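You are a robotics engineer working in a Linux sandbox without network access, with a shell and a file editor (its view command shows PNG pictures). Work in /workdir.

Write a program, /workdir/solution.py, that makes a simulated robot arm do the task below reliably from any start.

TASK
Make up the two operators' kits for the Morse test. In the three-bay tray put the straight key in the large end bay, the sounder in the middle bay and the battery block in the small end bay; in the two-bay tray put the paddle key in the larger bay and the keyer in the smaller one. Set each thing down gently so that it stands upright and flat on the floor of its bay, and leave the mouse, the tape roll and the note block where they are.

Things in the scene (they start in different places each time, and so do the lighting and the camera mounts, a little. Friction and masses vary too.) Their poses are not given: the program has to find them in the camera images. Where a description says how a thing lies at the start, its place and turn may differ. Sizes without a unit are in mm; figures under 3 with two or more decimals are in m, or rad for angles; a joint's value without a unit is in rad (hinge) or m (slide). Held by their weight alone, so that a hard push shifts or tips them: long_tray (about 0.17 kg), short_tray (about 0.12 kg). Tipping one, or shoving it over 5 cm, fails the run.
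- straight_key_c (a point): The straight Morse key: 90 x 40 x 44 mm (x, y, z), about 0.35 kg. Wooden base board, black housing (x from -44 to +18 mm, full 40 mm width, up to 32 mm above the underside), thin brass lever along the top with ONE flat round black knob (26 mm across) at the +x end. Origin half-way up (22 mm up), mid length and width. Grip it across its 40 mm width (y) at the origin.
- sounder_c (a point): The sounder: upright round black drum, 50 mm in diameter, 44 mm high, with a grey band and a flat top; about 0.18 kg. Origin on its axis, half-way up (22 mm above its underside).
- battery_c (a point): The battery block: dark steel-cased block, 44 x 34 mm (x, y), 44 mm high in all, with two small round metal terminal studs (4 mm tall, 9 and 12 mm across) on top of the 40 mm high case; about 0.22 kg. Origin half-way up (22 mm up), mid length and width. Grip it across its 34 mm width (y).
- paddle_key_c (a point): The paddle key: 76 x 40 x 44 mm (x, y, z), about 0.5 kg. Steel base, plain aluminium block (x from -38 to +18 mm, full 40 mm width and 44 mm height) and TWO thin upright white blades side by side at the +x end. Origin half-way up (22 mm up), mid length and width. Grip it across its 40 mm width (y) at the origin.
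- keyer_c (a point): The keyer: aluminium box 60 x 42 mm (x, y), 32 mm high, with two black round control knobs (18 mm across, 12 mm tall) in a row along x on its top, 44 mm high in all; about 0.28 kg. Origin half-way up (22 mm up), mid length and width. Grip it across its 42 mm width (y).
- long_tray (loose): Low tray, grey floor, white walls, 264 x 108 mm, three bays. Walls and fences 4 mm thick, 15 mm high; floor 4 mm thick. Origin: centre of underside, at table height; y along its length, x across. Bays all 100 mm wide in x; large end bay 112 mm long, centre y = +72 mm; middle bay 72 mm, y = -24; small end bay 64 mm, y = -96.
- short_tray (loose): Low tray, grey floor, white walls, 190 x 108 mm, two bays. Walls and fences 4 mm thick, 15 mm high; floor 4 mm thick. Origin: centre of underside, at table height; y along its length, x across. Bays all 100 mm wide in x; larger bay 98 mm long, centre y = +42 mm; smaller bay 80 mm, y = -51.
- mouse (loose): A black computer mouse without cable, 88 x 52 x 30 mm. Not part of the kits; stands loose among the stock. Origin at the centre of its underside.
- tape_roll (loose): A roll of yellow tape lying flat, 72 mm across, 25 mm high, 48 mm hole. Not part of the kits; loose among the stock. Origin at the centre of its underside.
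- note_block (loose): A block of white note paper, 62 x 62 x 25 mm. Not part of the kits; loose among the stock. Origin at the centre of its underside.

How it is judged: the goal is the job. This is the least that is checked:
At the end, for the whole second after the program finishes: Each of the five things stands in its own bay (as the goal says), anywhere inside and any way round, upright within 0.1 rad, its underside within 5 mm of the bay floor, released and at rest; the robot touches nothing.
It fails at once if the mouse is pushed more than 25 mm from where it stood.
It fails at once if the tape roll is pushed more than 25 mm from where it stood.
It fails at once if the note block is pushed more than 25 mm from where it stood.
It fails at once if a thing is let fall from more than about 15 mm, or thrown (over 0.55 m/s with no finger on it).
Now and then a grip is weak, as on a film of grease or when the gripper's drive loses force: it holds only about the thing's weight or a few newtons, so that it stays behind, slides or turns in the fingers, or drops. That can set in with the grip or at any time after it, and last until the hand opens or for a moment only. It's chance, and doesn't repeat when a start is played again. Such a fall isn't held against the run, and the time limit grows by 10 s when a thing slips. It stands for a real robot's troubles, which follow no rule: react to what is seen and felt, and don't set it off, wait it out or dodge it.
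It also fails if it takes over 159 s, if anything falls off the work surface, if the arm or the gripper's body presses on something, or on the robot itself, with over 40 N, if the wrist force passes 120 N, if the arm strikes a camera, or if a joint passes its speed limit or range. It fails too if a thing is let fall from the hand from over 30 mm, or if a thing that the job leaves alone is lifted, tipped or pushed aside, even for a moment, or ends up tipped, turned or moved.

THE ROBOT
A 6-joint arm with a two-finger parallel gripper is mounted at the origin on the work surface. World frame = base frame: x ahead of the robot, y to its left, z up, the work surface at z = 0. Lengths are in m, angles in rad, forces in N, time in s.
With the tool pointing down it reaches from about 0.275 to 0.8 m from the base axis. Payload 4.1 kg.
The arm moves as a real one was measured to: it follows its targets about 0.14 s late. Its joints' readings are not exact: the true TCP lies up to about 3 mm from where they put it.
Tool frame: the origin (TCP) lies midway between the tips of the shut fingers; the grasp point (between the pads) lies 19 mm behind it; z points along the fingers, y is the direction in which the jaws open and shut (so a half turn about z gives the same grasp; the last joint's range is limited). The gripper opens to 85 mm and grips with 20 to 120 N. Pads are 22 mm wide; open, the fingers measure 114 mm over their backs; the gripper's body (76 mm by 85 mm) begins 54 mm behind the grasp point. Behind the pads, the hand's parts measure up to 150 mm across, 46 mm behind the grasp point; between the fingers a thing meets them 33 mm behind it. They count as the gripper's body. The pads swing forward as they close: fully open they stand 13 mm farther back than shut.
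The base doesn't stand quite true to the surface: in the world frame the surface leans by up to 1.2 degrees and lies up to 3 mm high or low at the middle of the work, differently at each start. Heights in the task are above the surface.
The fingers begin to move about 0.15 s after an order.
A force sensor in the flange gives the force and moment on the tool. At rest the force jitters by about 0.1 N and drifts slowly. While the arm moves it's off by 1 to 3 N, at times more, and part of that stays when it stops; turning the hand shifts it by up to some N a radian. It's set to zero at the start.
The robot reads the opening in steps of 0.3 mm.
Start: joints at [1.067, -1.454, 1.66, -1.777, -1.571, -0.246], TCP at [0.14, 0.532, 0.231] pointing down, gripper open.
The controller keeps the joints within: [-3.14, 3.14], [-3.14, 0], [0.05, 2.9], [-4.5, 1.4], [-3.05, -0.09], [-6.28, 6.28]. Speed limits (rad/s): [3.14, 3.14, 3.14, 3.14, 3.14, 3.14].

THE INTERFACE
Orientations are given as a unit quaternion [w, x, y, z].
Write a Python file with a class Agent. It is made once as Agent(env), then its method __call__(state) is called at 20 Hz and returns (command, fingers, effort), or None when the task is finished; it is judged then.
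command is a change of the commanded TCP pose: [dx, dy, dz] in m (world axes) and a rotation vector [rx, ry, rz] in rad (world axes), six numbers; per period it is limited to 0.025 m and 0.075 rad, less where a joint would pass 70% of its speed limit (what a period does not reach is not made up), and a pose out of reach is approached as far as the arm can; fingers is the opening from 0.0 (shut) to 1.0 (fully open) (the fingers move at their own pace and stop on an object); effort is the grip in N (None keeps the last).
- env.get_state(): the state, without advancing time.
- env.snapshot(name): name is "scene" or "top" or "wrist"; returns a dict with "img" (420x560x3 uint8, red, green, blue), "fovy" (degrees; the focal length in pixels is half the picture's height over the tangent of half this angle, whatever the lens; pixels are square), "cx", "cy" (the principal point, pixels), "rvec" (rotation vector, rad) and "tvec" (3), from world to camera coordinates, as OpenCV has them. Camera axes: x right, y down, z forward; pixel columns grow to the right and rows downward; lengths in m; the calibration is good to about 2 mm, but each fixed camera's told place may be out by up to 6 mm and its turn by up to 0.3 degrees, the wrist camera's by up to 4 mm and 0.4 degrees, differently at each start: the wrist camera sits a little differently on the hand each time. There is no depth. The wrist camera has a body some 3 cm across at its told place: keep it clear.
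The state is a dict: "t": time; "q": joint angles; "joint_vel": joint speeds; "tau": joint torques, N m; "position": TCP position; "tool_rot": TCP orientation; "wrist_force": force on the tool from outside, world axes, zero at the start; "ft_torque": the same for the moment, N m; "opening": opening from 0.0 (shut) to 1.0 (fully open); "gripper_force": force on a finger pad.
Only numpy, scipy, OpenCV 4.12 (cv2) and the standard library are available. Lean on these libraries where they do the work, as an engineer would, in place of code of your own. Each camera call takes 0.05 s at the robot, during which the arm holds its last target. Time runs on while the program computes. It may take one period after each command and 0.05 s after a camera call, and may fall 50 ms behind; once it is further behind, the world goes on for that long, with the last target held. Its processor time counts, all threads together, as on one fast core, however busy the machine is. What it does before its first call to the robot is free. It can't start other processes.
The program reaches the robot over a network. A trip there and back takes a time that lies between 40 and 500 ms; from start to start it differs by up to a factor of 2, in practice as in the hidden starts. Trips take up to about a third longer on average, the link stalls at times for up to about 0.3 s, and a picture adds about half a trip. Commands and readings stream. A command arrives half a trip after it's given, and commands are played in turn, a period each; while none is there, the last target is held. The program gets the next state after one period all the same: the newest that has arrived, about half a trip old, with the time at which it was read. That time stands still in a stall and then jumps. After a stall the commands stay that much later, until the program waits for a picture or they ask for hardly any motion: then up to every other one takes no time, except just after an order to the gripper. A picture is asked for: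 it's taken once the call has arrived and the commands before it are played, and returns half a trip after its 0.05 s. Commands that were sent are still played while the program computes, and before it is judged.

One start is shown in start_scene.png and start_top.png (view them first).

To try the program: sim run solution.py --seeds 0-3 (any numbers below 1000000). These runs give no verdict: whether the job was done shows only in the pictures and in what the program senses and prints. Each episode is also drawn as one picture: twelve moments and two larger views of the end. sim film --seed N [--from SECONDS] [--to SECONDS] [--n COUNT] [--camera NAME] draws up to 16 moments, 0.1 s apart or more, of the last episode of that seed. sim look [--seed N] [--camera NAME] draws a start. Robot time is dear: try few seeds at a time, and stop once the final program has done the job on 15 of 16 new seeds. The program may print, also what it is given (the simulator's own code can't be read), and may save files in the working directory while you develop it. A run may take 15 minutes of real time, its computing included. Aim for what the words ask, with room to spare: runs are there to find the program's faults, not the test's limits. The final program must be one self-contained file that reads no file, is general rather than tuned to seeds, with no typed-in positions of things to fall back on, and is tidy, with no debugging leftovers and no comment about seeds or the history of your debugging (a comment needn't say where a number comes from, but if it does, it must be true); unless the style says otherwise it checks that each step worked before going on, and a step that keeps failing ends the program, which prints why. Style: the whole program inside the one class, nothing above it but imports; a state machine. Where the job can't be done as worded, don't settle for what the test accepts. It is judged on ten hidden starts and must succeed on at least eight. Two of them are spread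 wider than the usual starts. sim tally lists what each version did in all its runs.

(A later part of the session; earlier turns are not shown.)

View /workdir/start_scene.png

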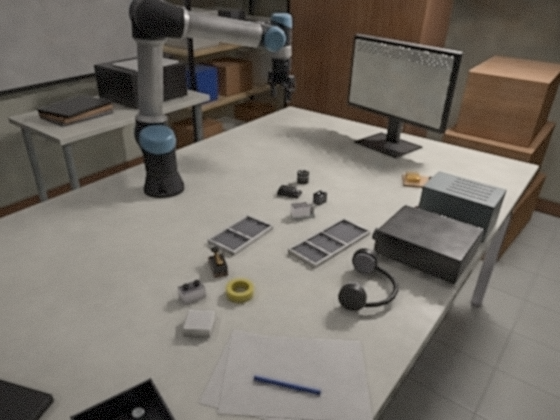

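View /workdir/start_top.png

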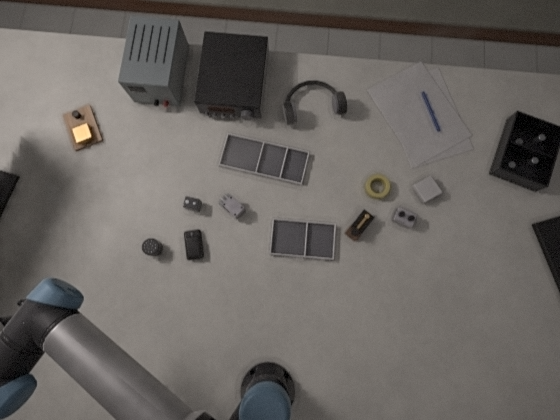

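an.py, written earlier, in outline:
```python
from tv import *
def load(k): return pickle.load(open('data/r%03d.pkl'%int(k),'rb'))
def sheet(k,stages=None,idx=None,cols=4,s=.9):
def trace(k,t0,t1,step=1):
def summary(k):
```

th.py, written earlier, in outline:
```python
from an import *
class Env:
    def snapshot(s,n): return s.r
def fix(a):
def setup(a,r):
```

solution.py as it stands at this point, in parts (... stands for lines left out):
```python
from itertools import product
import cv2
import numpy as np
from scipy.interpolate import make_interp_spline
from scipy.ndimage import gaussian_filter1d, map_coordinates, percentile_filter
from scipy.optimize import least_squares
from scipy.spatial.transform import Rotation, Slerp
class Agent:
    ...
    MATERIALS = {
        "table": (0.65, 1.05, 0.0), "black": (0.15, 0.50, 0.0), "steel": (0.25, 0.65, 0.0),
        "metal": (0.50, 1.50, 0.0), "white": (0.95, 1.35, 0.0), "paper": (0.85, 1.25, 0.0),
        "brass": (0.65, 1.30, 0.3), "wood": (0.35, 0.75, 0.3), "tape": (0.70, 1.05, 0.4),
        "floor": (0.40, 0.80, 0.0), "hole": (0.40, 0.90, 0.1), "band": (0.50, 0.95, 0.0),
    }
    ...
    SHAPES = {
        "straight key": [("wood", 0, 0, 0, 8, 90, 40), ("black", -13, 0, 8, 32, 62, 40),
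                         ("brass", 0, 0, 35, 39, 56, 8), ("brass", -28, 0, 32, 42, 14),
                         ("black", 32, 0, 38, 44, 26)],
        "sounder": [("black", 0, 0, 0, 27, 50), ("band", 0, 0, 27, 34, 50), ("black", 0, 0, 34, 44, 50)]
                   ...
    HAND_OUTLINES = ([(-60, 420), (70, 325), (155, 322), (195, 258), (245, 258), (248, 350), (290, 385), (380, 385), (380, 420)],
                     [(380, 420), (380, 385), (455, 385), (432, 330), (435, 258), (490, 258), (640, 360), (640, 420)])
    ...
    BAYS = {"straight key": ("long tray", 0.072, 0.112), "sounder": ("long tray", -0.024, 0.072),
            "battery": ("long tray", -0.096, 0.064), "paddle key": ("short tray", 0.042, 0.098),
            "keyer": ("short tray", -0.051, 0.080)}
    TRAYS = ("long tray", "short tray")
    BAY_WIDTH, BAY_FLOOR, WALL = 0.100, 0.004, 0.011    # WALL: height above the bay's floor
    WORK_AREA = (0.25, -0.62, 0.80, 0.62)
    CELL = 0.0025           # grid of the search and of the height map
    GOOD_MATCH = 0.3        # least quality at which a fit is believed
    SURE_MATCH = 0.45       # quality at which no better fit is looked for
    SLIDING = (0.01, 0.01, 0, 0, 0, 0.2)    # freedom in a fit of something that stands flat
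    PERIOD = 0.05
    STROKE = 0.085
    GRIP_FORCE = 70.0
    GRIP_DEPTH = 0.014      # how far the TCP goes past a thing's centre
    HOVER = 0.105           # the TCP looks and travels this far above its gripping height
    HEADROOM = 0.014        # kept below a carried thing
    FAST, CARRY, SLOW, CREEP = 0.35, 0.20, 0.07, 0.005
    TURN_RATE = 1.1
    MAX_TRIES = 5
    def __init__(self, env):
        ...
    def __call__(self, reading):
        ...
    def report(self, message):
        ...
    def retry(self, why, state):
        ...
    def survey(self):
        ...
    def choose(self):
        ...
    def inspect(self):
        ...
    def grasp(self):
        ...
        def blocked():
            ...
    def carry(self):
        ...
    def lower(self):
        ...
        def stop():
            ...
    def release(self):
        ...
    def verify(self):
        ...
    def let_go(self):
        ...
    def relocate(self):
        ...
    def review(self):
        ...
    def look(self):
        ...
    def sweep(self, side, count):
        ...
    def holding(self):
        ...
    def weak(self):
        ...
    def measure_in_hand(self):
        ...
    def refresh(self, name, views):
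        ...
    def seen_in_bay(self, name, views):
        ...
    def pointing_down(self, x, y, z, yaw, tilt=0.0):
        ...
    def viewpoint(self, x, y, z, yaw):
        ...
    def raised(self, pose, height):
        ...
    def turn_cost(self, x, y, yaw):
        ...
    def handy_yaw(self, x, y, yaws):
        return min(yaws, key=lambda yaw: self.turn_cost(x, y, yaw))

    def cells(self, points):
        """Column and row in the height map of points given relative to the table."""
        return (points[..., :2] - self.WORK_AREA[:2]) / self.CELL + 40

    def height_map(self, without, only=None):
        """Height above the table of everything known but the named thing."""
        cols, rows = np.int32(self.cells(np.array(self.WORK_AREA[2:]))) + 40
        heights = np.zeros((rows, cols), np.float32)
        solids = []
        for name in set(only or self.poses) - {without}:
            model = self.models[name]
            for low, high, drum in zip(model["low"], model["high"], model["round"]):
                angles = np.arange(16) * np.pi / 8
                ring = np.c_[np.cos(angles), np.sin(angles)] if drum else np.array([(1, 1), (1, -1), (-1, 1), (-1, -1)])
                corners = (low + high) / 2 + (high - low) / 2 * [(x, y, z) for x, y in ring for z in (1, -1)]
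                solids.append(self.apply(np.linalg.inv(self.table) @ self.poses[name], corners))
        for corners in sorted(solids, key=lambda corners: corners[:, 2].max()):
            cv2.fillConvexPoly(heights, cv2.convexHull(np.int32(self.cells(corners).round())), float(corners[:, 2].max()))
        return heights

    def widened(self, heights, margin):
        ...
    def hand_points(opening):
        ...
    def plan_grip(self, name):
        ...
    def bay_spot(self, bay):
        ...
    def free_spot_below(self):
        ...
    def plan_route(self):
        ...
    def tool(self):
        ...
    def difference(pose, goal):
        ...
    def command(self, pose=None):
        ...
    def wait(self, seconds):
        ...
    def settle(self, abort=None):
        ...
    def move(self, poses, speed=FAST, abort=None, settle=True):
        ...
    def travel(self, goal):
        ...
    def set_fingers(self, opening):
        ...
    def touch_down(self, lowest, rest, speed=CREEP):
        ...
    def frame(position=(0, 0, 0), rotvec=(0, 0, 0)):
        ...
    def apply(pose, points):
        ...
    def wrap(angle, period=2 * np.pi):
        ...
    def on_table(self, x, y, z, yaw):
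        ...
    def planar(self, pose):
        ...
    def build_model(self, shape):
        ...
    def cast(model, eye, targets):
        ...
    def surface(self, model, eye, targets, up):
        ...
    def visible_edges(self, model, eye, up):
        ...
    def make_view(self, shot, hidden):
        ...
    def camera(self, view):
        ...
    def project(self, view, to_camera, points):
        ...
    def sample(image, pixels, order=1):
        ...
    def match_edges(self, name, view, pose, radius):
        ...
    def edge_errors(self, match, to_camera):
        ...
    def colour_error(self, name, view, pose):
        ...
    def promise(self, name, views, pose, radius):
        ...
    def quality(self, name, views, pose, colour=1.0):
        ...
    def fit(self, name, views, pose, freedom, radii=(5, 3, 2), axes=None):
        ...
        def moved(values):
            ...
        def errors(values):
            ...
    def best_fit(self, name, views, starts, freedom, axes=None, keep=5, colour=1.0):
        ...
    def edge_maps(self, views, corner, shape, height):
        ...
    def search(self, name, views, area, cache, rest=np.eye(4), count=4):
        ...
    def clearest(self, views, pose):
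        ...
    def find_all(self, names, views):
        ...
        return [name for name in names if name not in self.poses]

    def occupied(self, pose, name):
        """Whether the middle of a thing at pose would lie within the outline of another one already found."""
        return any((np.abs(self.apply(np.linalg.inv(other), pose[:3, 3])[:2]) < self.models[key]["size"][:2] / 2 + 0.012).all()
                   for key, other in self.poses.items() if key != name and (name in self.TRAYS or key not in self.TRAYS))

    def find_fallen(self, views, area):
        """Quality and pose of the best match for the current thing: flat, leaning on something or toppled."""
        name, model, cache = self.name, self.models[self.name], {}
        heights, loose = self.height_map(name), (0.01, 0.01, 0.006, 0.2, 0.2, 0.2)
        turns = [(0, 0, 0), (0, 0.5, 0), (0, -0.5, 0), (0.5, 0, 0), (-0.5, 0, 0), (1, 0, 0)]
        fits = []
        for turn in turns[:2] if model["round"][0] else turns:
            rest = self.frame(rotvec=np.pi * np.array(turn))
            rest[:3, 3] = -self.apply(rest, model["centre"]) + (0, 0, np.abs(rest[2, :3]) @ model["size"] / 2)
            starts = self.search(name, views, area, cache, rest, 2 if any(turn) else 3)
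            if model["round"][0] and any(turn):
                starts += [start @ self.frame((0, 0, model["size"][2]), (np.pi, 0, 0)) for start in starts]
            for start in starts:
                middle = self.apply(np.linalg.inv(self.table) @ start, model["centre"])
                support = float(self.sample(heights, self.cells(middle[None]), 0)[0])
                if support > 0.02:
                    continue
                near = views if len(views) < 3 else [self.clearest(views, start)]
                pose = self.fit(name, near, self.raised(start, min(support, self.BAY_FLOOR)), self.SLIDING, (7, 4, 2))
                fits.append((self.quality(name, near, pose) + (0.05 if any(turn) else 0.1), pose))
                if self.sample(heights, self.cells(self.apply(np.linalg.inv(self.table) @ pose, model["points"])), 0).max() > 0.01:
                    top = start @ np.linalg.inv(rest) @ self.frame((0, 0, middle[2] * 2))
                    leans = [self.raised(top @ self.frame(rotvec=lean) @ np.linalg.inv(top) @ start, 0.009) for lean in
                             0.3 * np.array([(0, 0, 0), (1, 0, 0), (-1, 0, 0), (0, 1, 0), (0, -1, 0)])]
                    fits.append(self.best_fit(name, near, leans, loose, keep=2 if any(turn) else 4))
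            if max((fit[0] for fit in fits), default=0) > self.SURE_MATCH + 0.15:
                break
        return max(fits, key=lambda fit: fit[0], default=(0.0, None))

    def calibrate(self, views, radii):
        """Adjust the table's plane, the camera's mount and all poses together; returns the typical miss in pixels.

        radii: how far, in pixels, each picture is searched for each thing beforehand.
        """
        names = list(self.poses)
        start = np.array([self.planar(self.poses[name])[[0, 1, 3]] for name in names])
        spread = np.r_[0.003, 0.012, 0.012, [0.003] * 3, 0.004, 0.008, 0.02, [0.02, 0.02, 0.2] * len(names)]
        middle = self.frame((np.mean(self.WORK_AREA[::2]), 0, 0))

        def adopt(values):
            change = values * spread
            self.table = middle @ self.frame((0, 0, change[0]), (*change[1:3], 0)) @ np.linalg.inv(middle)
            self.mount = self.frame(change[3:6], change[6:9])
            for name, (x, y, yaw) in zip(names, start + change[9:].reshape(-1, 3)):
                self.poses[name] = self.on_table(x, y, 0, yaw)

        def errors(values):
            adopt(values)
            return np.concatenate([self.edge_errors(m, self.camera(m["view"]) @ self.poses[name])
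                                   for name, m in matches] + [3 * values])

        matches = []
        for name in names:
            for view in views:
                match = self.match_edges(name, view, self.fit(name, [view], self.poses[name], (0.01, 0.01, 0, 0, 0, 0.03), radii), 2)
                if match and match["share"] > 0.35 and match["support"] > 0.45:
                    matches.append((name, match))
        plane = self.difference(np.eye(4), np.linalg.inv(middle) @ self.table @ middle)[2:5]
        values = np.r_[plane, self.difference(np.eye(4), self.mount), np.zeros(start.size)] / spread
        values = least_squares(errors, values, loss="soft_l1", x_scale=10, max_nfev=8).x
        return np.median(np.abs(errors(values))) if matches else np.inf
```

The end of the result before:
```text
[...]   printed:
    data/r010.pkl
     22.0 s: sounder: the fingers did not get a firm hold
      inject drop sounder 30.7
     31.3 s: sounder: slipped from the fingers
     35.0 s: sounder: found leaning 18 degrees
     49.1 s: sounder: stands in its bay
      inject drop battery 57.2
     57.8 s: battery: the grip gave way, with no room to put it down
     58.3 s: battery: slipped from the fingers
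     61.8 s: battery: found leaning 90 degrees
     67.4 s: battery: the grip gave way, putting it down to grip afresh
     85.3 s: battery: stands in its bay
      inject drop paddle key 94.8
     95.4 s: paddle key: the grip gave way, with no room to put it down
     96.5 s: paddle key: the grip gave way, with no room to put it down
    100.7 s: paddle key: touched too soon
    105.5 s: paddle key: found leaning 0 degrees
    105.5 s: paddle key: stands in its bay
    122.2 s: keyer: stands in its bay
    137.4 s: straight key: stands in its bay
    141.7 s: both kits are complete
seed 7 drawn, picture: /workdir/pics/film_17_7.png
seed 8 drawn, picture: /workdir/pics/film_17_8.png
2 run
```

```bash
cd /workdir; python3 -c "
from an import *
for k in (9,10): print([(i,r['stage'],round(r['state']['t'])) for i,r in enumerate(load(k)[0]) if i>5])
sheet(9,idx=list(range(11,40)),cols=4,s=.85); import shutil; shutil.copy('m.png','m1.png'); sheet(10,idx=list(range(9,37)),cols=4,s=.85)"; sim film --seed 7 --from 49 --to 66 --n 16 --camera wrist
```

View /workdir/m1.png

View /workdir/m.png

```text
[(6, 'inspect', 19), (7, 'carry', 23), (8, 'carry', 23), (9, 'verify', 26), (10, 'carry', 31), (11, 'carry', 33), (12, 'carry', 35), (13, 'relocate', 38), (14, 'relocate', 39), (15, 'inspect', 42), (16, 'carry', 45), (17, 'carry', 47), (18, 'carry', 50), (19, 'relocate', 52), (20, 'relocate', 54), (21, 'verify', 65), (22, 'relocate', 67), (23, 'relocate', 68)]
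[(6, 'inspect', 18), (7, 'verify', 24), (8, 'carry', 29), (9, 'carry', 31), (10, 'relocate', 34), (11, 'relocate', 35), (12, 'carry', 42), (13, 'carry', 45), (14, 'verify', 49), (15, 'inspect', 51), (16, 'carry', 55), (17, 'carry', 57), (18, 'carry', 58), (19, 'relocate', 60), (20, 'relocate', 62), (21, 'carry', 67), (22, 'verify', 74), (23, 'carry', 79), (24, 'carry', 80), (25, 'verify', 85), (26, 'inspect', 87), (27, 'carry', 91), (28, 'carry', 94), (29, 'carry', 95), (30, 'carry', 97), (31, 'carry', 98), (32, 'carry', 99), (33, 'lower', 101), (34, 'relocate', 104), (35, 'relocate', 106), (36, 'inspect', 108), (37, 'carry', 112), (38, 'carry', 117), (39, 'carry', 118), (40, 'verify', 122), (41, 'inspect', 125), (42, 'carry', 129), (43, 'carry', 131), (44, 'carry', 133), (45, 'verify', 137), (46, 'review', 140), (47, 'review', 142)]
picture: /workdir/pics/part_1_7.png
```

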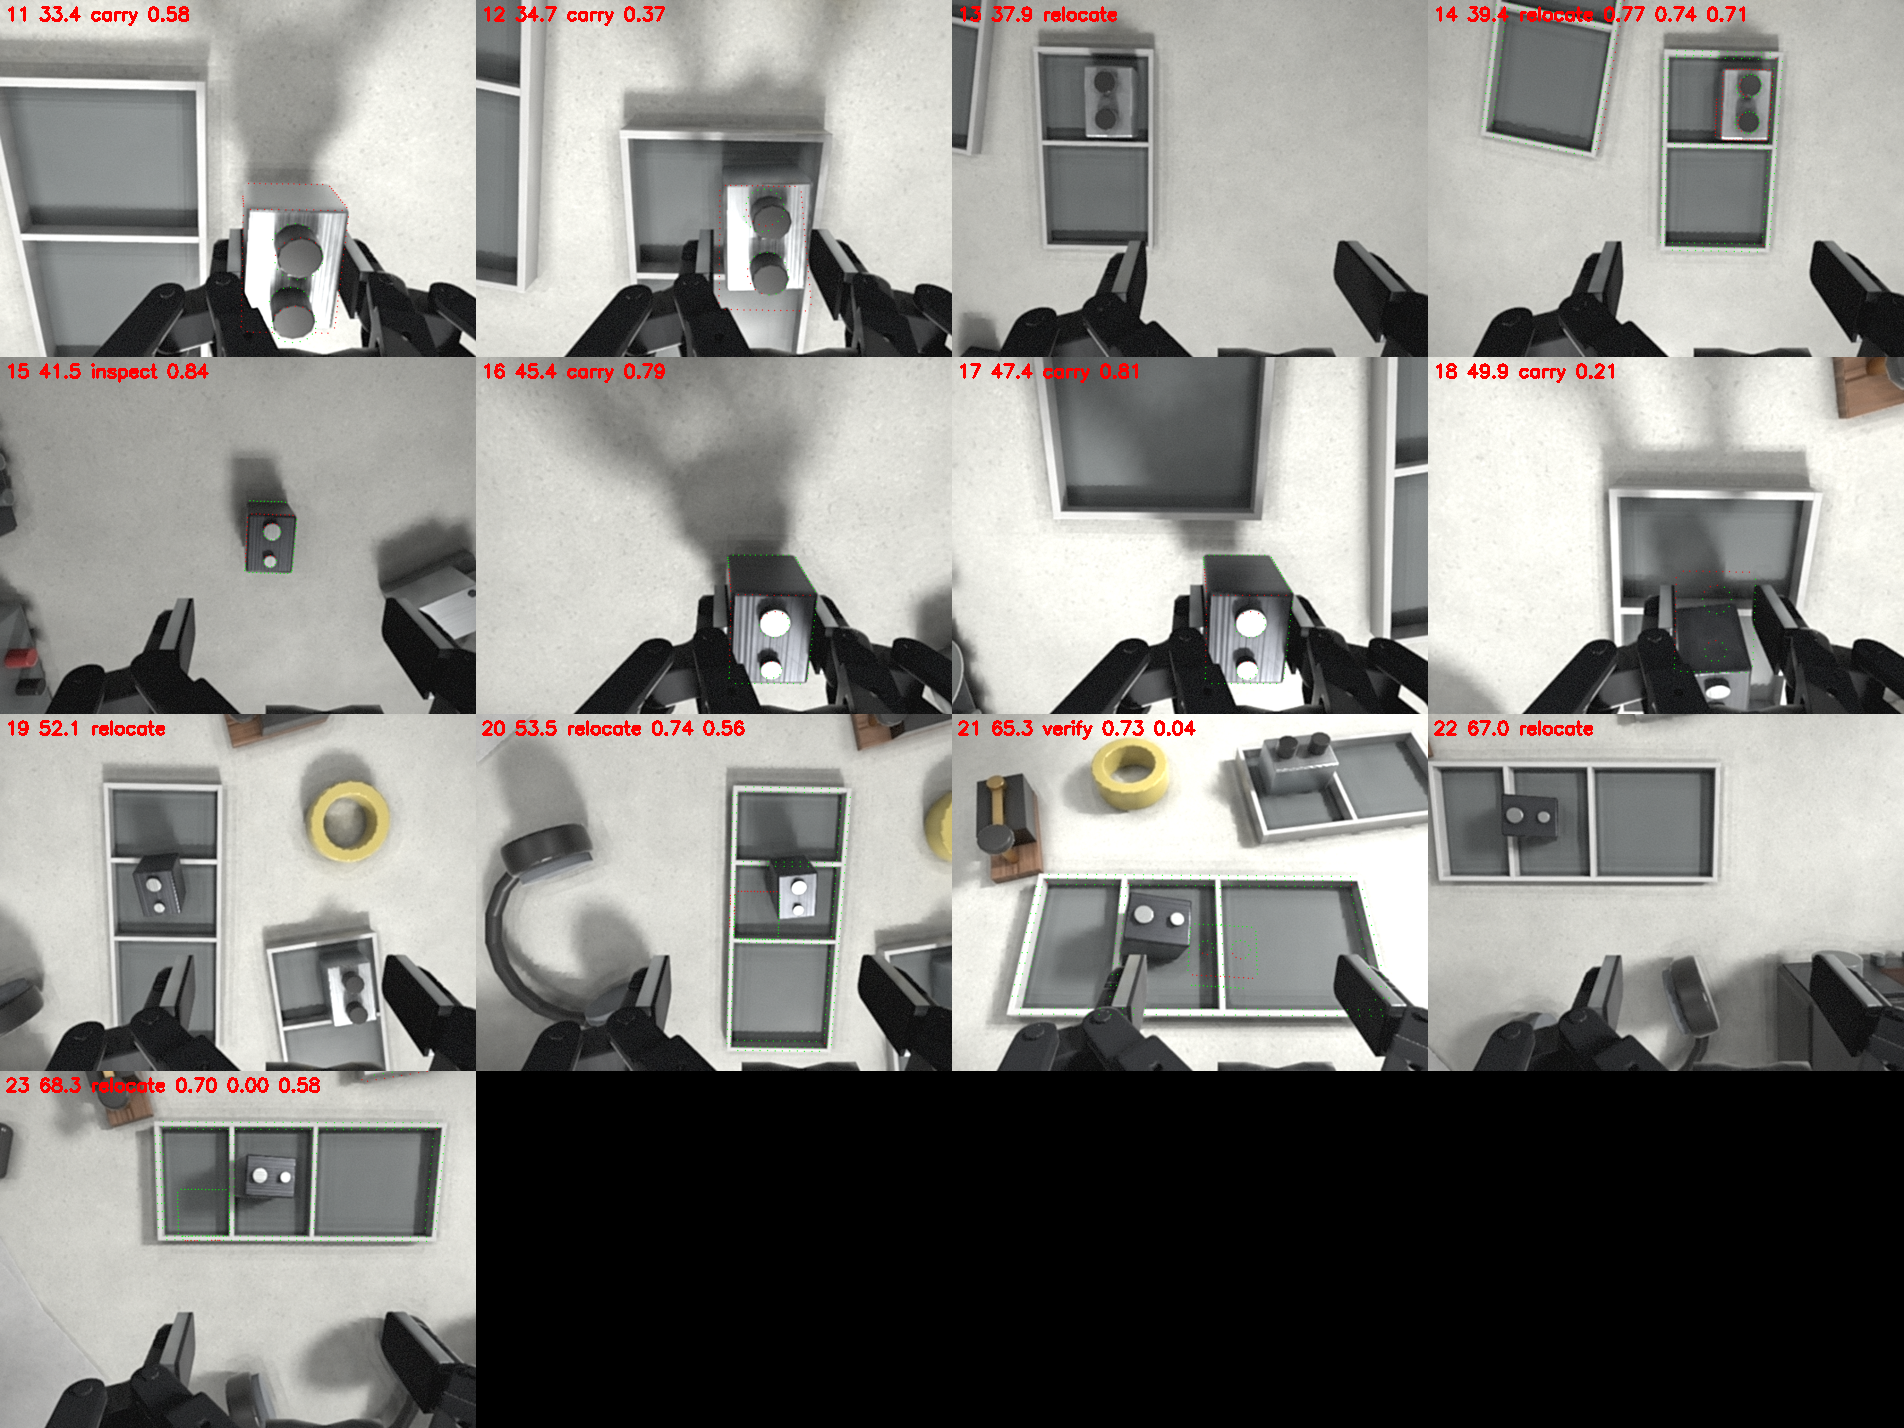

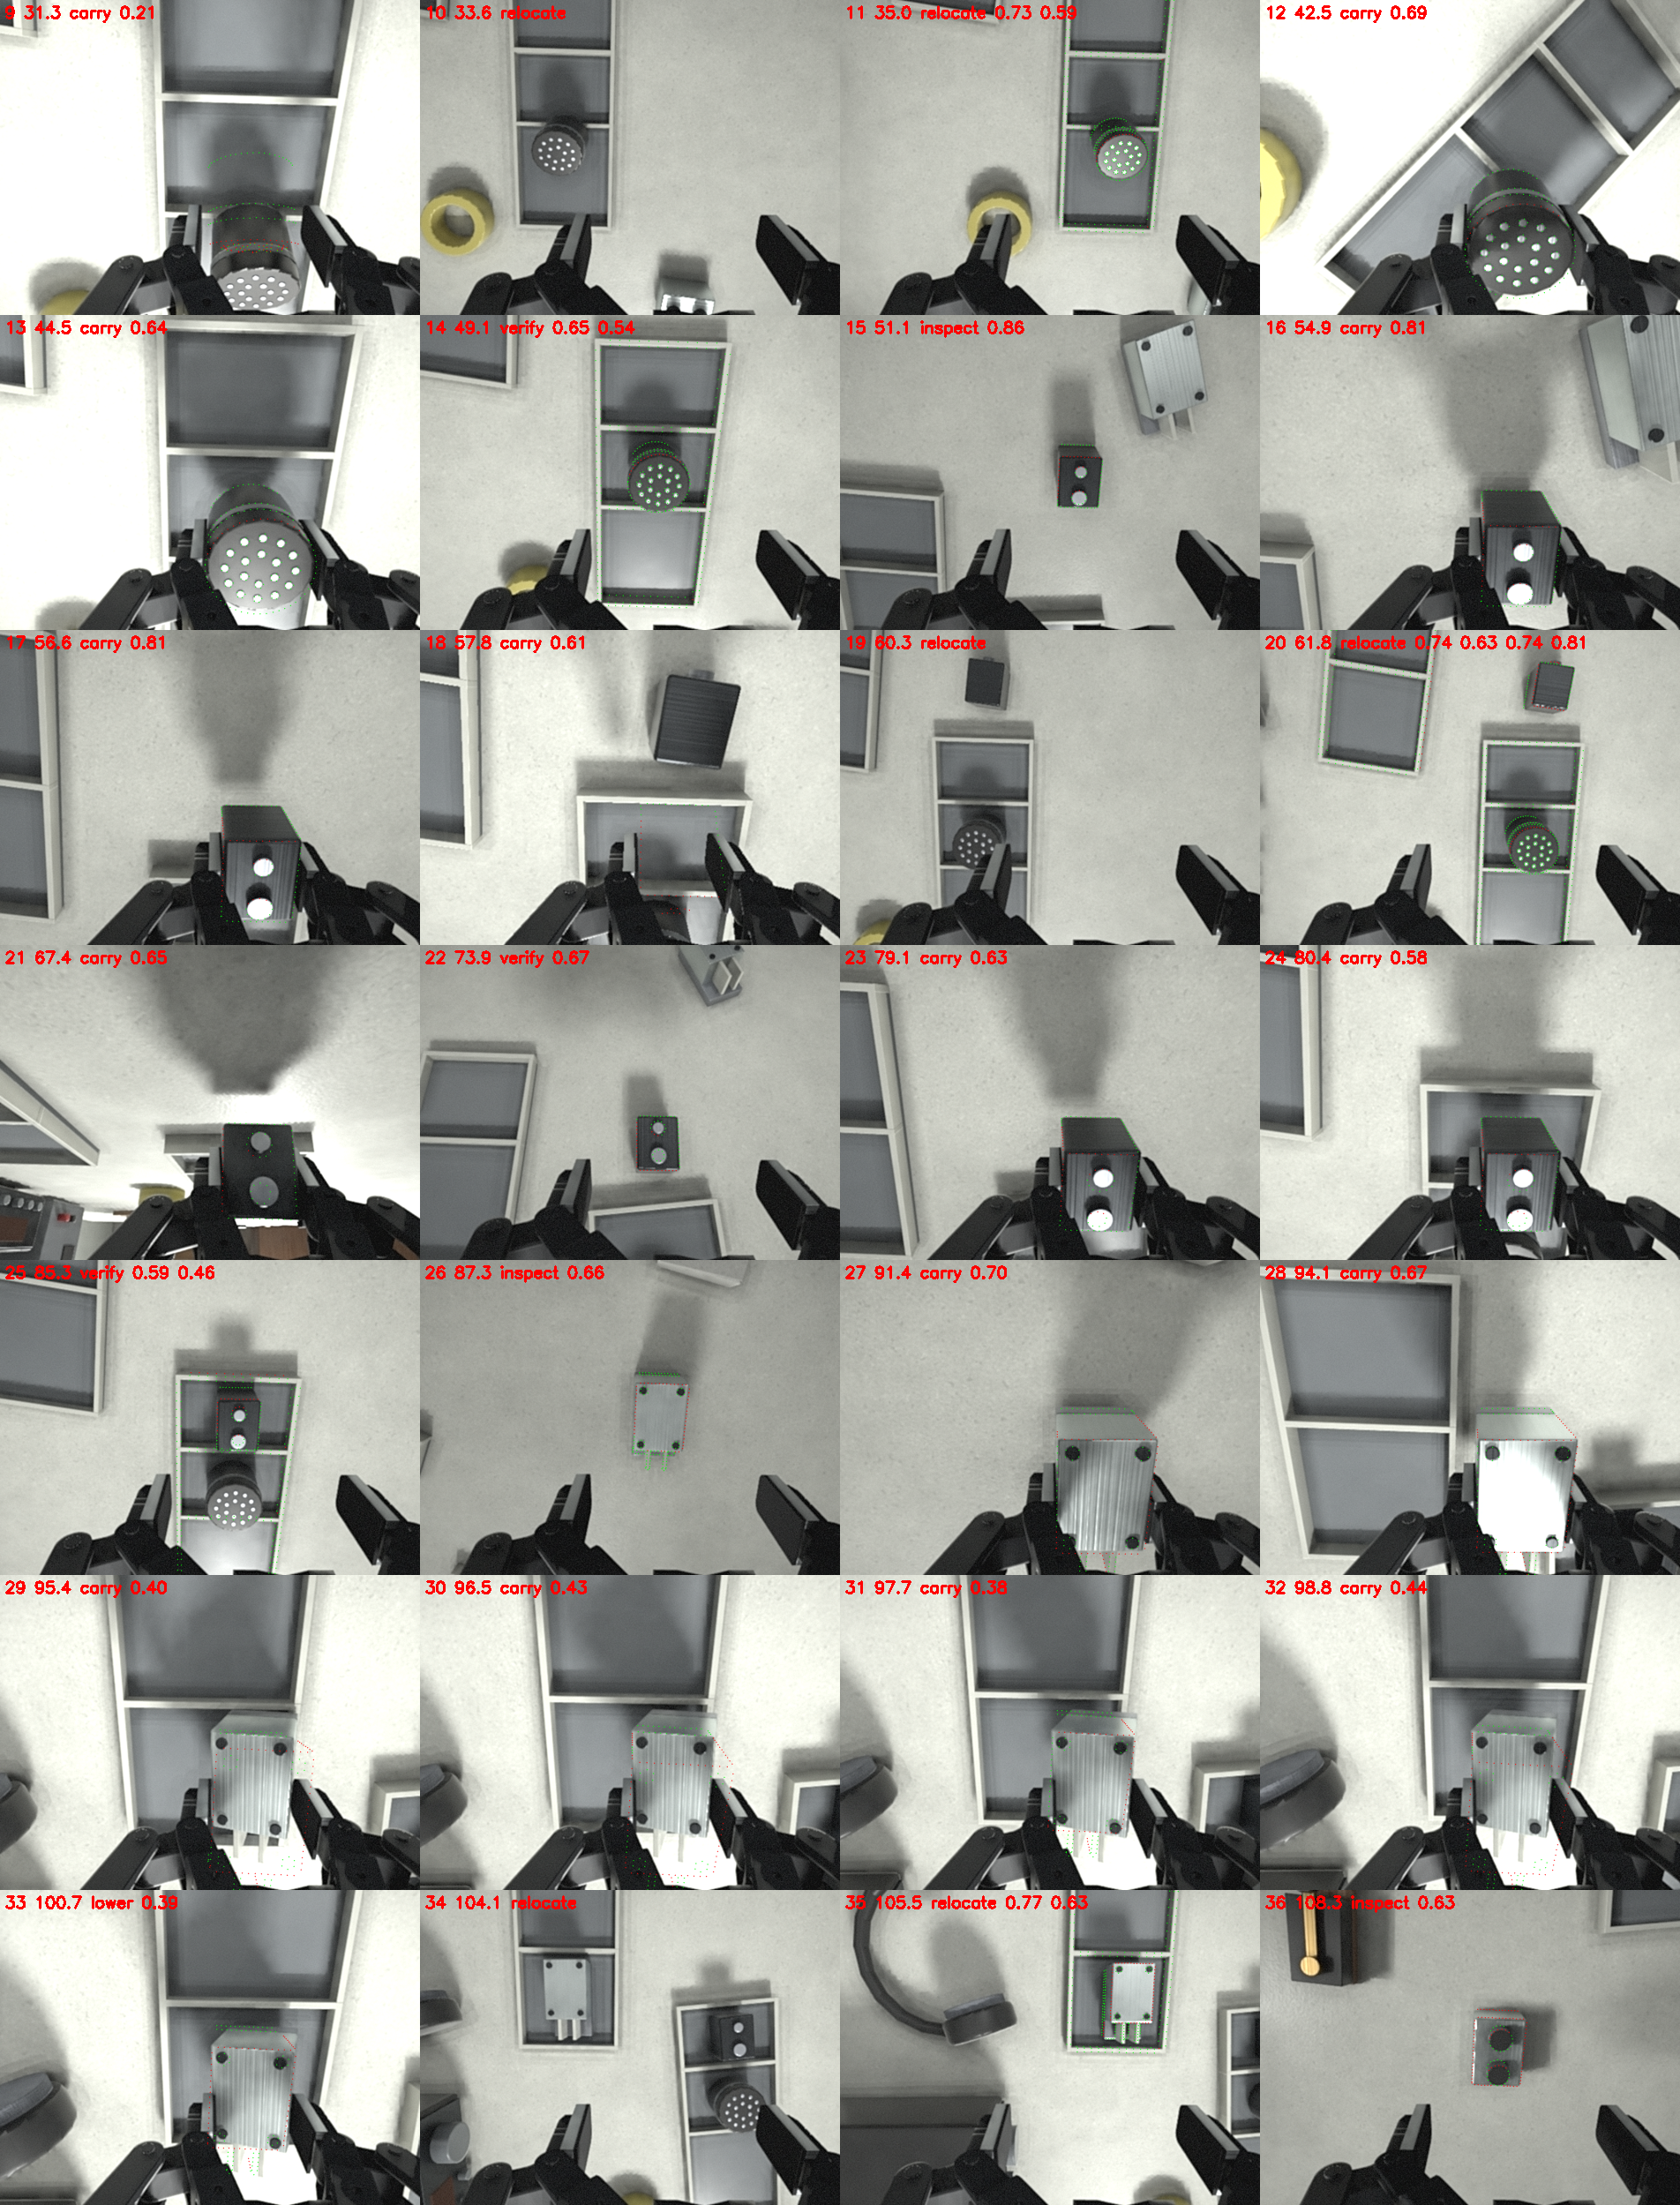

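```bash
cd /workdir; python3 - <<'E'
s=open('solution.py').read()
def rep(a,b,n=1):
    global s
    assert s.count(a)==n,(a,s.count(a)); s=s.replace(a,b)
def between(a,b,new):
    global s
    i=s.index(a); j=s.index(b,i); s=s[:i]+new+s[j:]
between('    def find_fallen(','    def calibrate(','''    def without_walls(self, view):
        """A view in which the trays' walls are ignored, lest they pass for the edges of a box."""
        mask = view["mask"].copy()
        for tray in self.TRAYS:
            for corners in self.part_corners(tray)[1:]:
                if self.apply(self.camera(view), corners)[:, 2].min() > 0.05:
                    outline = cv2.convexHull(np.int32(self.project(view, self.camera(view), corners).round()))
                    cv2.fillConvexPoly(mask, outline, 0)
                    cv2.polylines(mask, [outline], True, 0, 4)
        return {**view, "mask": mask}

    def find_fallen(self, views, area):
        """Quality and pose of the best match for the current thing: upright or toppled, flat or leaning."""
        name, model, cache = self.name, self.models[self.name], {}
        views, heights = [self.without_walls(view) for view in views], self.height_map(name)
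        turns = np.pi * np.array([(0, 0, 0), (0, 0.5, 0), (0, -0.5, 0), (0.5, 0, 0), (-0.5, 0, 0), (1, 0, 0)])
        leans = 0.33 * np.array([(0, 0, 0), (1, 0, 0), (-1, 0, 0), (0, 1, 0), (0, -1, 0)])
        best = (0.0, None)
        for turn in turns[:2] if model["round"][0] else turns:
            for lean in leans if len(views) < 3 else leans[:1]:
                rest = self.frame(rotvec=lean) @ self.frame(rotvec=turn)
                rest[:3, 3] = -self.apply(rest, model["centre"]) + (0, 0, np.abs(rest[2, :3]) @ model["size"] / 2)
                starts = self.search(name, views, area, cache, rest, 2)
                if turn.any() and model["round"][0]:
                    starts += [start @ self.frame((0, 0, model["size"][2]), (np.pi, 0, 0)) for start in starts]
                for start in starts:
                    middle = self.apply(np.linalg.inv(self.table) @ start, [model["centre"]])
                    start = self.raised(start, min(self.sample(heights, self.cells(middle), 0)[0], self.BAY_FLOOR))
                    near = views if len(views) < 3 else [self.clearest(views, start)]
                    pose = self.fit(name, near, start, self.LOOSE if lean.any() else self.SLIDING, (8, 4, 2))
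                    mark = self.quality(name, near, pose) - 0.05 * (int(turn.any()) + int(lean.any()))
                    if mark > best[0] and not self.occupied(pose @ self.frame(model["centre"]), name):
                        best = (mark, pose)
            if best[0] > self.SURE_MATCH + 0.05:
                break
        return best

''')
rep('''    PERIOD = 0.05''','''    LOOSE = (0.01, 0.01, 0.006, 0.2, 0.2, 0.2)
    PERIOD = 0.05''')
between('        solids = []\n','        for corners in sorted(solids','''        solids = [self.apply(np.linalg.inv(self.table), corners)
                  for name in set(only or self.poses) - {without} for corners in self.part_corners(name)]
''')
rep('''    def height_map(self''','''    def part_corners(self, name):
        """For each part of something that has been found, the corners of its hull."""
        model, hulls = self.models[name], []
        for low, high, drum in zip(model["low"], model["high"], model["round"]):
            angles = np.arange(16) * np.pi / 8
            ring = np.c_[np.cos(angles), np.sin(angles)] if drum else product((1, -1), repeat=2)
            corners = (low + high) / 2 + (high - low) / 2 * [(x, y, z) for x, y in ring for z in (1, -1)]
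            hulls.append(self.apply(self.poses[name], corners))
        return hulls

    def height_map(self''')
open('solution.py','w').write(s)
E
cat > t3.py <<'E'
from th import *
ims=[]
for k,i in [(9,14),(9,20),(9,23),(10,11),(10,20),(10,35),(6,16),(6,27)]+[tuple(map(int,x.split(':'))) for x in sys.argv[1:]]:
    shots=load(k)[0]; a=Agent(Env()); V=[]
    for j in(i-1,i): setup(a,shots[j]); V.append(a.look())
    Q=[]; q0=a.quality
    def q(*x): v=q0(*x); Q.append((round(float(v),2),int(np.degrees(np.arccos(x[2][2,2].clip(-1,1)))))); return v
    a.quality=q; x,y=a.planar(a.poses[a.name])[:2]; t=time.time(); m,p=a.find_fallen(V,(x-.1,y-.1,x+.1,y+.1))
    print(k,i,a.name,'%.2f'%m,'%.1fs'%(time.time()-t),sorted(Q)[::-1][:9])
    for j,v in zip((i-1,i),V):
        u=(a.project(v,a.camera(v),[p[:3,3]])[0]*2.5).astype(int).clip(0,None)
        ims.append(cv2.copyMakeBorder(draw(a,shots[j],v,{a.name:p},2.5),170,400,170,400,0)[u[1]:u[1]+340,u[0]:u[0]+340])
while len(ims)%4: ims.append(ims[0]*0)
cv2.imwrite('m.png',np.vstack([np.hstack(ims[i:i+4]) for i in range(0,len(ims),4)]))
E
python3 t3.py
cat > t4.py <<'E'
from th import *
shots=load(10)[0]; a=Agent(Env()); h0=shots[28]['in_hand']
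for i in (27,29,31,32,33,16,18):
    setup(a,shots[i]); v=[a.look()]; tool=a.tool(); pads=a.frame((0,0,-.019)); R=[]; h=h0 if i>20 else shots[16]['in_hand']; n=a.name; c=a.models[n]['centre']
    for sl in np.arange(-.008,.041,.004):
        for pi in np.linspace(-.9,.9,13):
            st=tool@pads@a.frame((0,0,sl),(0,pi,0))@np.linalg.inv(pads)@h
            p=a.fit(n,v,st,(.004,.002,.003,0,.06,.03),(8,4,2),tool); hh=np.linalg.inv(tool)@p; m=a.match_edges(n,v[0],p,2)
            if m: R.append((round(a.quality(n,v,p,0),2),round(m['share'],2),round(a.promise(n,v,st,5),2),round(a.promise(n,v,st,9),2),round(sl*1e3),round(pi,2),((a.apply(hh,c)-a.apply(h,c))*1e3).round().tolist(),round(a.difference(h,hh)[4],2)))
    print(i,n,'promise ranks',np.sort([r[2] for r in R])[::-1][[0,4,9]],np.sort([r[3] for r in R])[::-1][[0,4,9]])
    for r in sorted(R)[::-1][:4]: print('    ',*r)
E
python3 t4.py
```

View /workdir/m.png

```text
9 14 keyer 0.71 0.4s [(0.71, 1), (0.66, 6), (0.66, 6), (0.65, 6), (0.47, 10), (0.44, 35), (0.39, 21), (0.36, 20), (0.33, 26)]
9 20 battery 0.41 2.3s [(0.5, 160), (0.5, 160), (0.46, 106), (0.46, 106), (0.46, 19), (0.44, 111), (0.44, 111), (0.44, 18), (0.42, 154)]
9 23 battery 0.49 1.9s [(0.58, 109), (0.54, 25), (0.48, 27), (0.47, 101), (0.46, 13), (0.45, 94), (0.45, 94), (0.44, 158), (0.44, 158)]
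27 paddle key promise ranks [0.62 0.52 0.47] [0.7  0.57 0.55]
     0.7 0.48 0.54 0.62 0 -0.0 [0.0, 2.0, -3.0] -0.01
     0.7 0.46 0.62 0.7 -4 -0.0 [1.0, 1.0, -5.0] -0.02
     0.7 0.46 0.22 0.5 -8 -0.15 [1.0, 1.0, -5.0] -0.02
     0.69 0.47 0.37 0.58 -8 -0.0 [1.0, 1.0, -6.0] -0.02
29 paddle key promise ranks [0.48 0.43 0.41] [0.57 0.53 0.52]
     0.42 0.86 0.27 0.5 32 0.9 [4.0, -2.0, 29.0] 0.93
     0.4 0.87 0.24 0.45 36 0.9 [4.0, -1.0, 31.0] 0.94
     0.4 0.86 0.36 0.49 28 0.9 [4.0, -2.0, 27.0] 0.91
     0.4 0.44 0.18 0.37 -4 -0.0 [-2.0, -2.0, -5.0] -0.03
31 paddle key promise ranks [0.46 0.43 0.4 ] [0.55 0.51 0.5 ]
     0.42 0.82 0.21 0.38 40 0.75 [8.0, -1.0, 34.0] 0.81
     0.42 0.8 0.13 0.31 36 0.75 [8.0, -2.0, 32.0] 0.78
     0.39 0.74 0.43 0.52 24 -0.0 [0.0, -2.0, 22.0] -0.01
     0.39 0.72 0.38 0.51 20 -0.0 [1.0, -2.0, 21.0] -0.01
32 paddle key promise ranks [0.46 0.41 0.39] [0.55 0.5  0.47]
     0.43 0.74 0.46 0.55 24 -0.0 [0.0, -2.0, 22.0] -0.01
     0.39 0.75 0.38 0.49 28 -0.0 [-1.0, -1.0, 26.0] -0.0
     0.36 0.79 0.31 0.44 28 0.15 [-1.0, -1.0, 27.0] 0.05
     0.36 0.46 0.21 0.36 -4 0.15 [-1.0, -2.0, -6.0] 0.13
33 paddle key promise ranks [0.44 0.4  0.38] [0.53 0.49 0.47]
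     0.4 0.74 0.43 0.53 24 -0.0 [0.0, -2.0, 22.0] -0.01
     0.38 0.74 0.36 0.47 28 -0.0 [-0.0, -1.0, 24.0] -0.0
     0.38 0.73 0.38 0.52 20 -0.0 [1.0, -2.0, 20.0] -0.01
     0.35 0.9 0.37 0.46 40 -0.0 [-1.0, -0.0, 39.0] -0.07
16 battery promise ranks [0.73 0.47 0.43] [0.83 0.61 0.52]
     0.81 0.4 0.73 0.83 -4 -0.0 [-0.0, 1.0, -2.0] 0.0
     0.79 0.39 0.43 0.59 -4 -0.15 [0.0, 1.0, -3.0] -0.02
     0.64 0.36 0.47 0.61 -8 -0.15 [-0.0, 1.0, -5.0] -0.07
     0.61 0.41 0.55 0.62 0 -0.0 [-1.0, 1.0, -0.0] 0.02
18 battery promise ranks [0.55 0.39 0.3 ] [0.59 0.45 0.38]
     0.64 0.6 0.27 0.57 0 0.9 [-0.0, -1.0, 4.0] 0.92
     0.61 0.57 0.55 0.59 -8 0.75 [3.0, -0.0, -9.0] 0.74
     0.52 0.56 0.16 0.45 -4 0.75 [0.0, -0.0, -3.0] 0.73
     0.46 0.52 0.39 0.48 -8 0.9 [5.0, -1.0, -9.0] 0.88
Traceback (most recent call last):
  File "/workdir/t3.py", line 5, in <module>
    for j in(i-1,i): setup(a,shots[j]); V.append(a.look())
                     ~~~~~^^^^^^^^^^^^
  File "/workdir/th.py", line 7, in setup
    a.env.r=r; a.mount=r['mount']; a.table=r['table']; a.reading=r['state']; a.poses=dict(r['poses']); a.name=r['thing']; a.in_hand=r['in_hand']; a.grip=r['grip']; fix(a); a.target=a.tool()
                                                                                                                                                                    ~~~^^^
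  File "/workdir/th.py", line 5, in fix
    if a.name=='sounder' and sys.argv[1]=='0' and a.in_hand is not None: a.in_hand=a.in_hand@a.frame(rotvec=(0,0,-.2))
                             ~~~~~~~~^^^
IndexError: list index out of range
```

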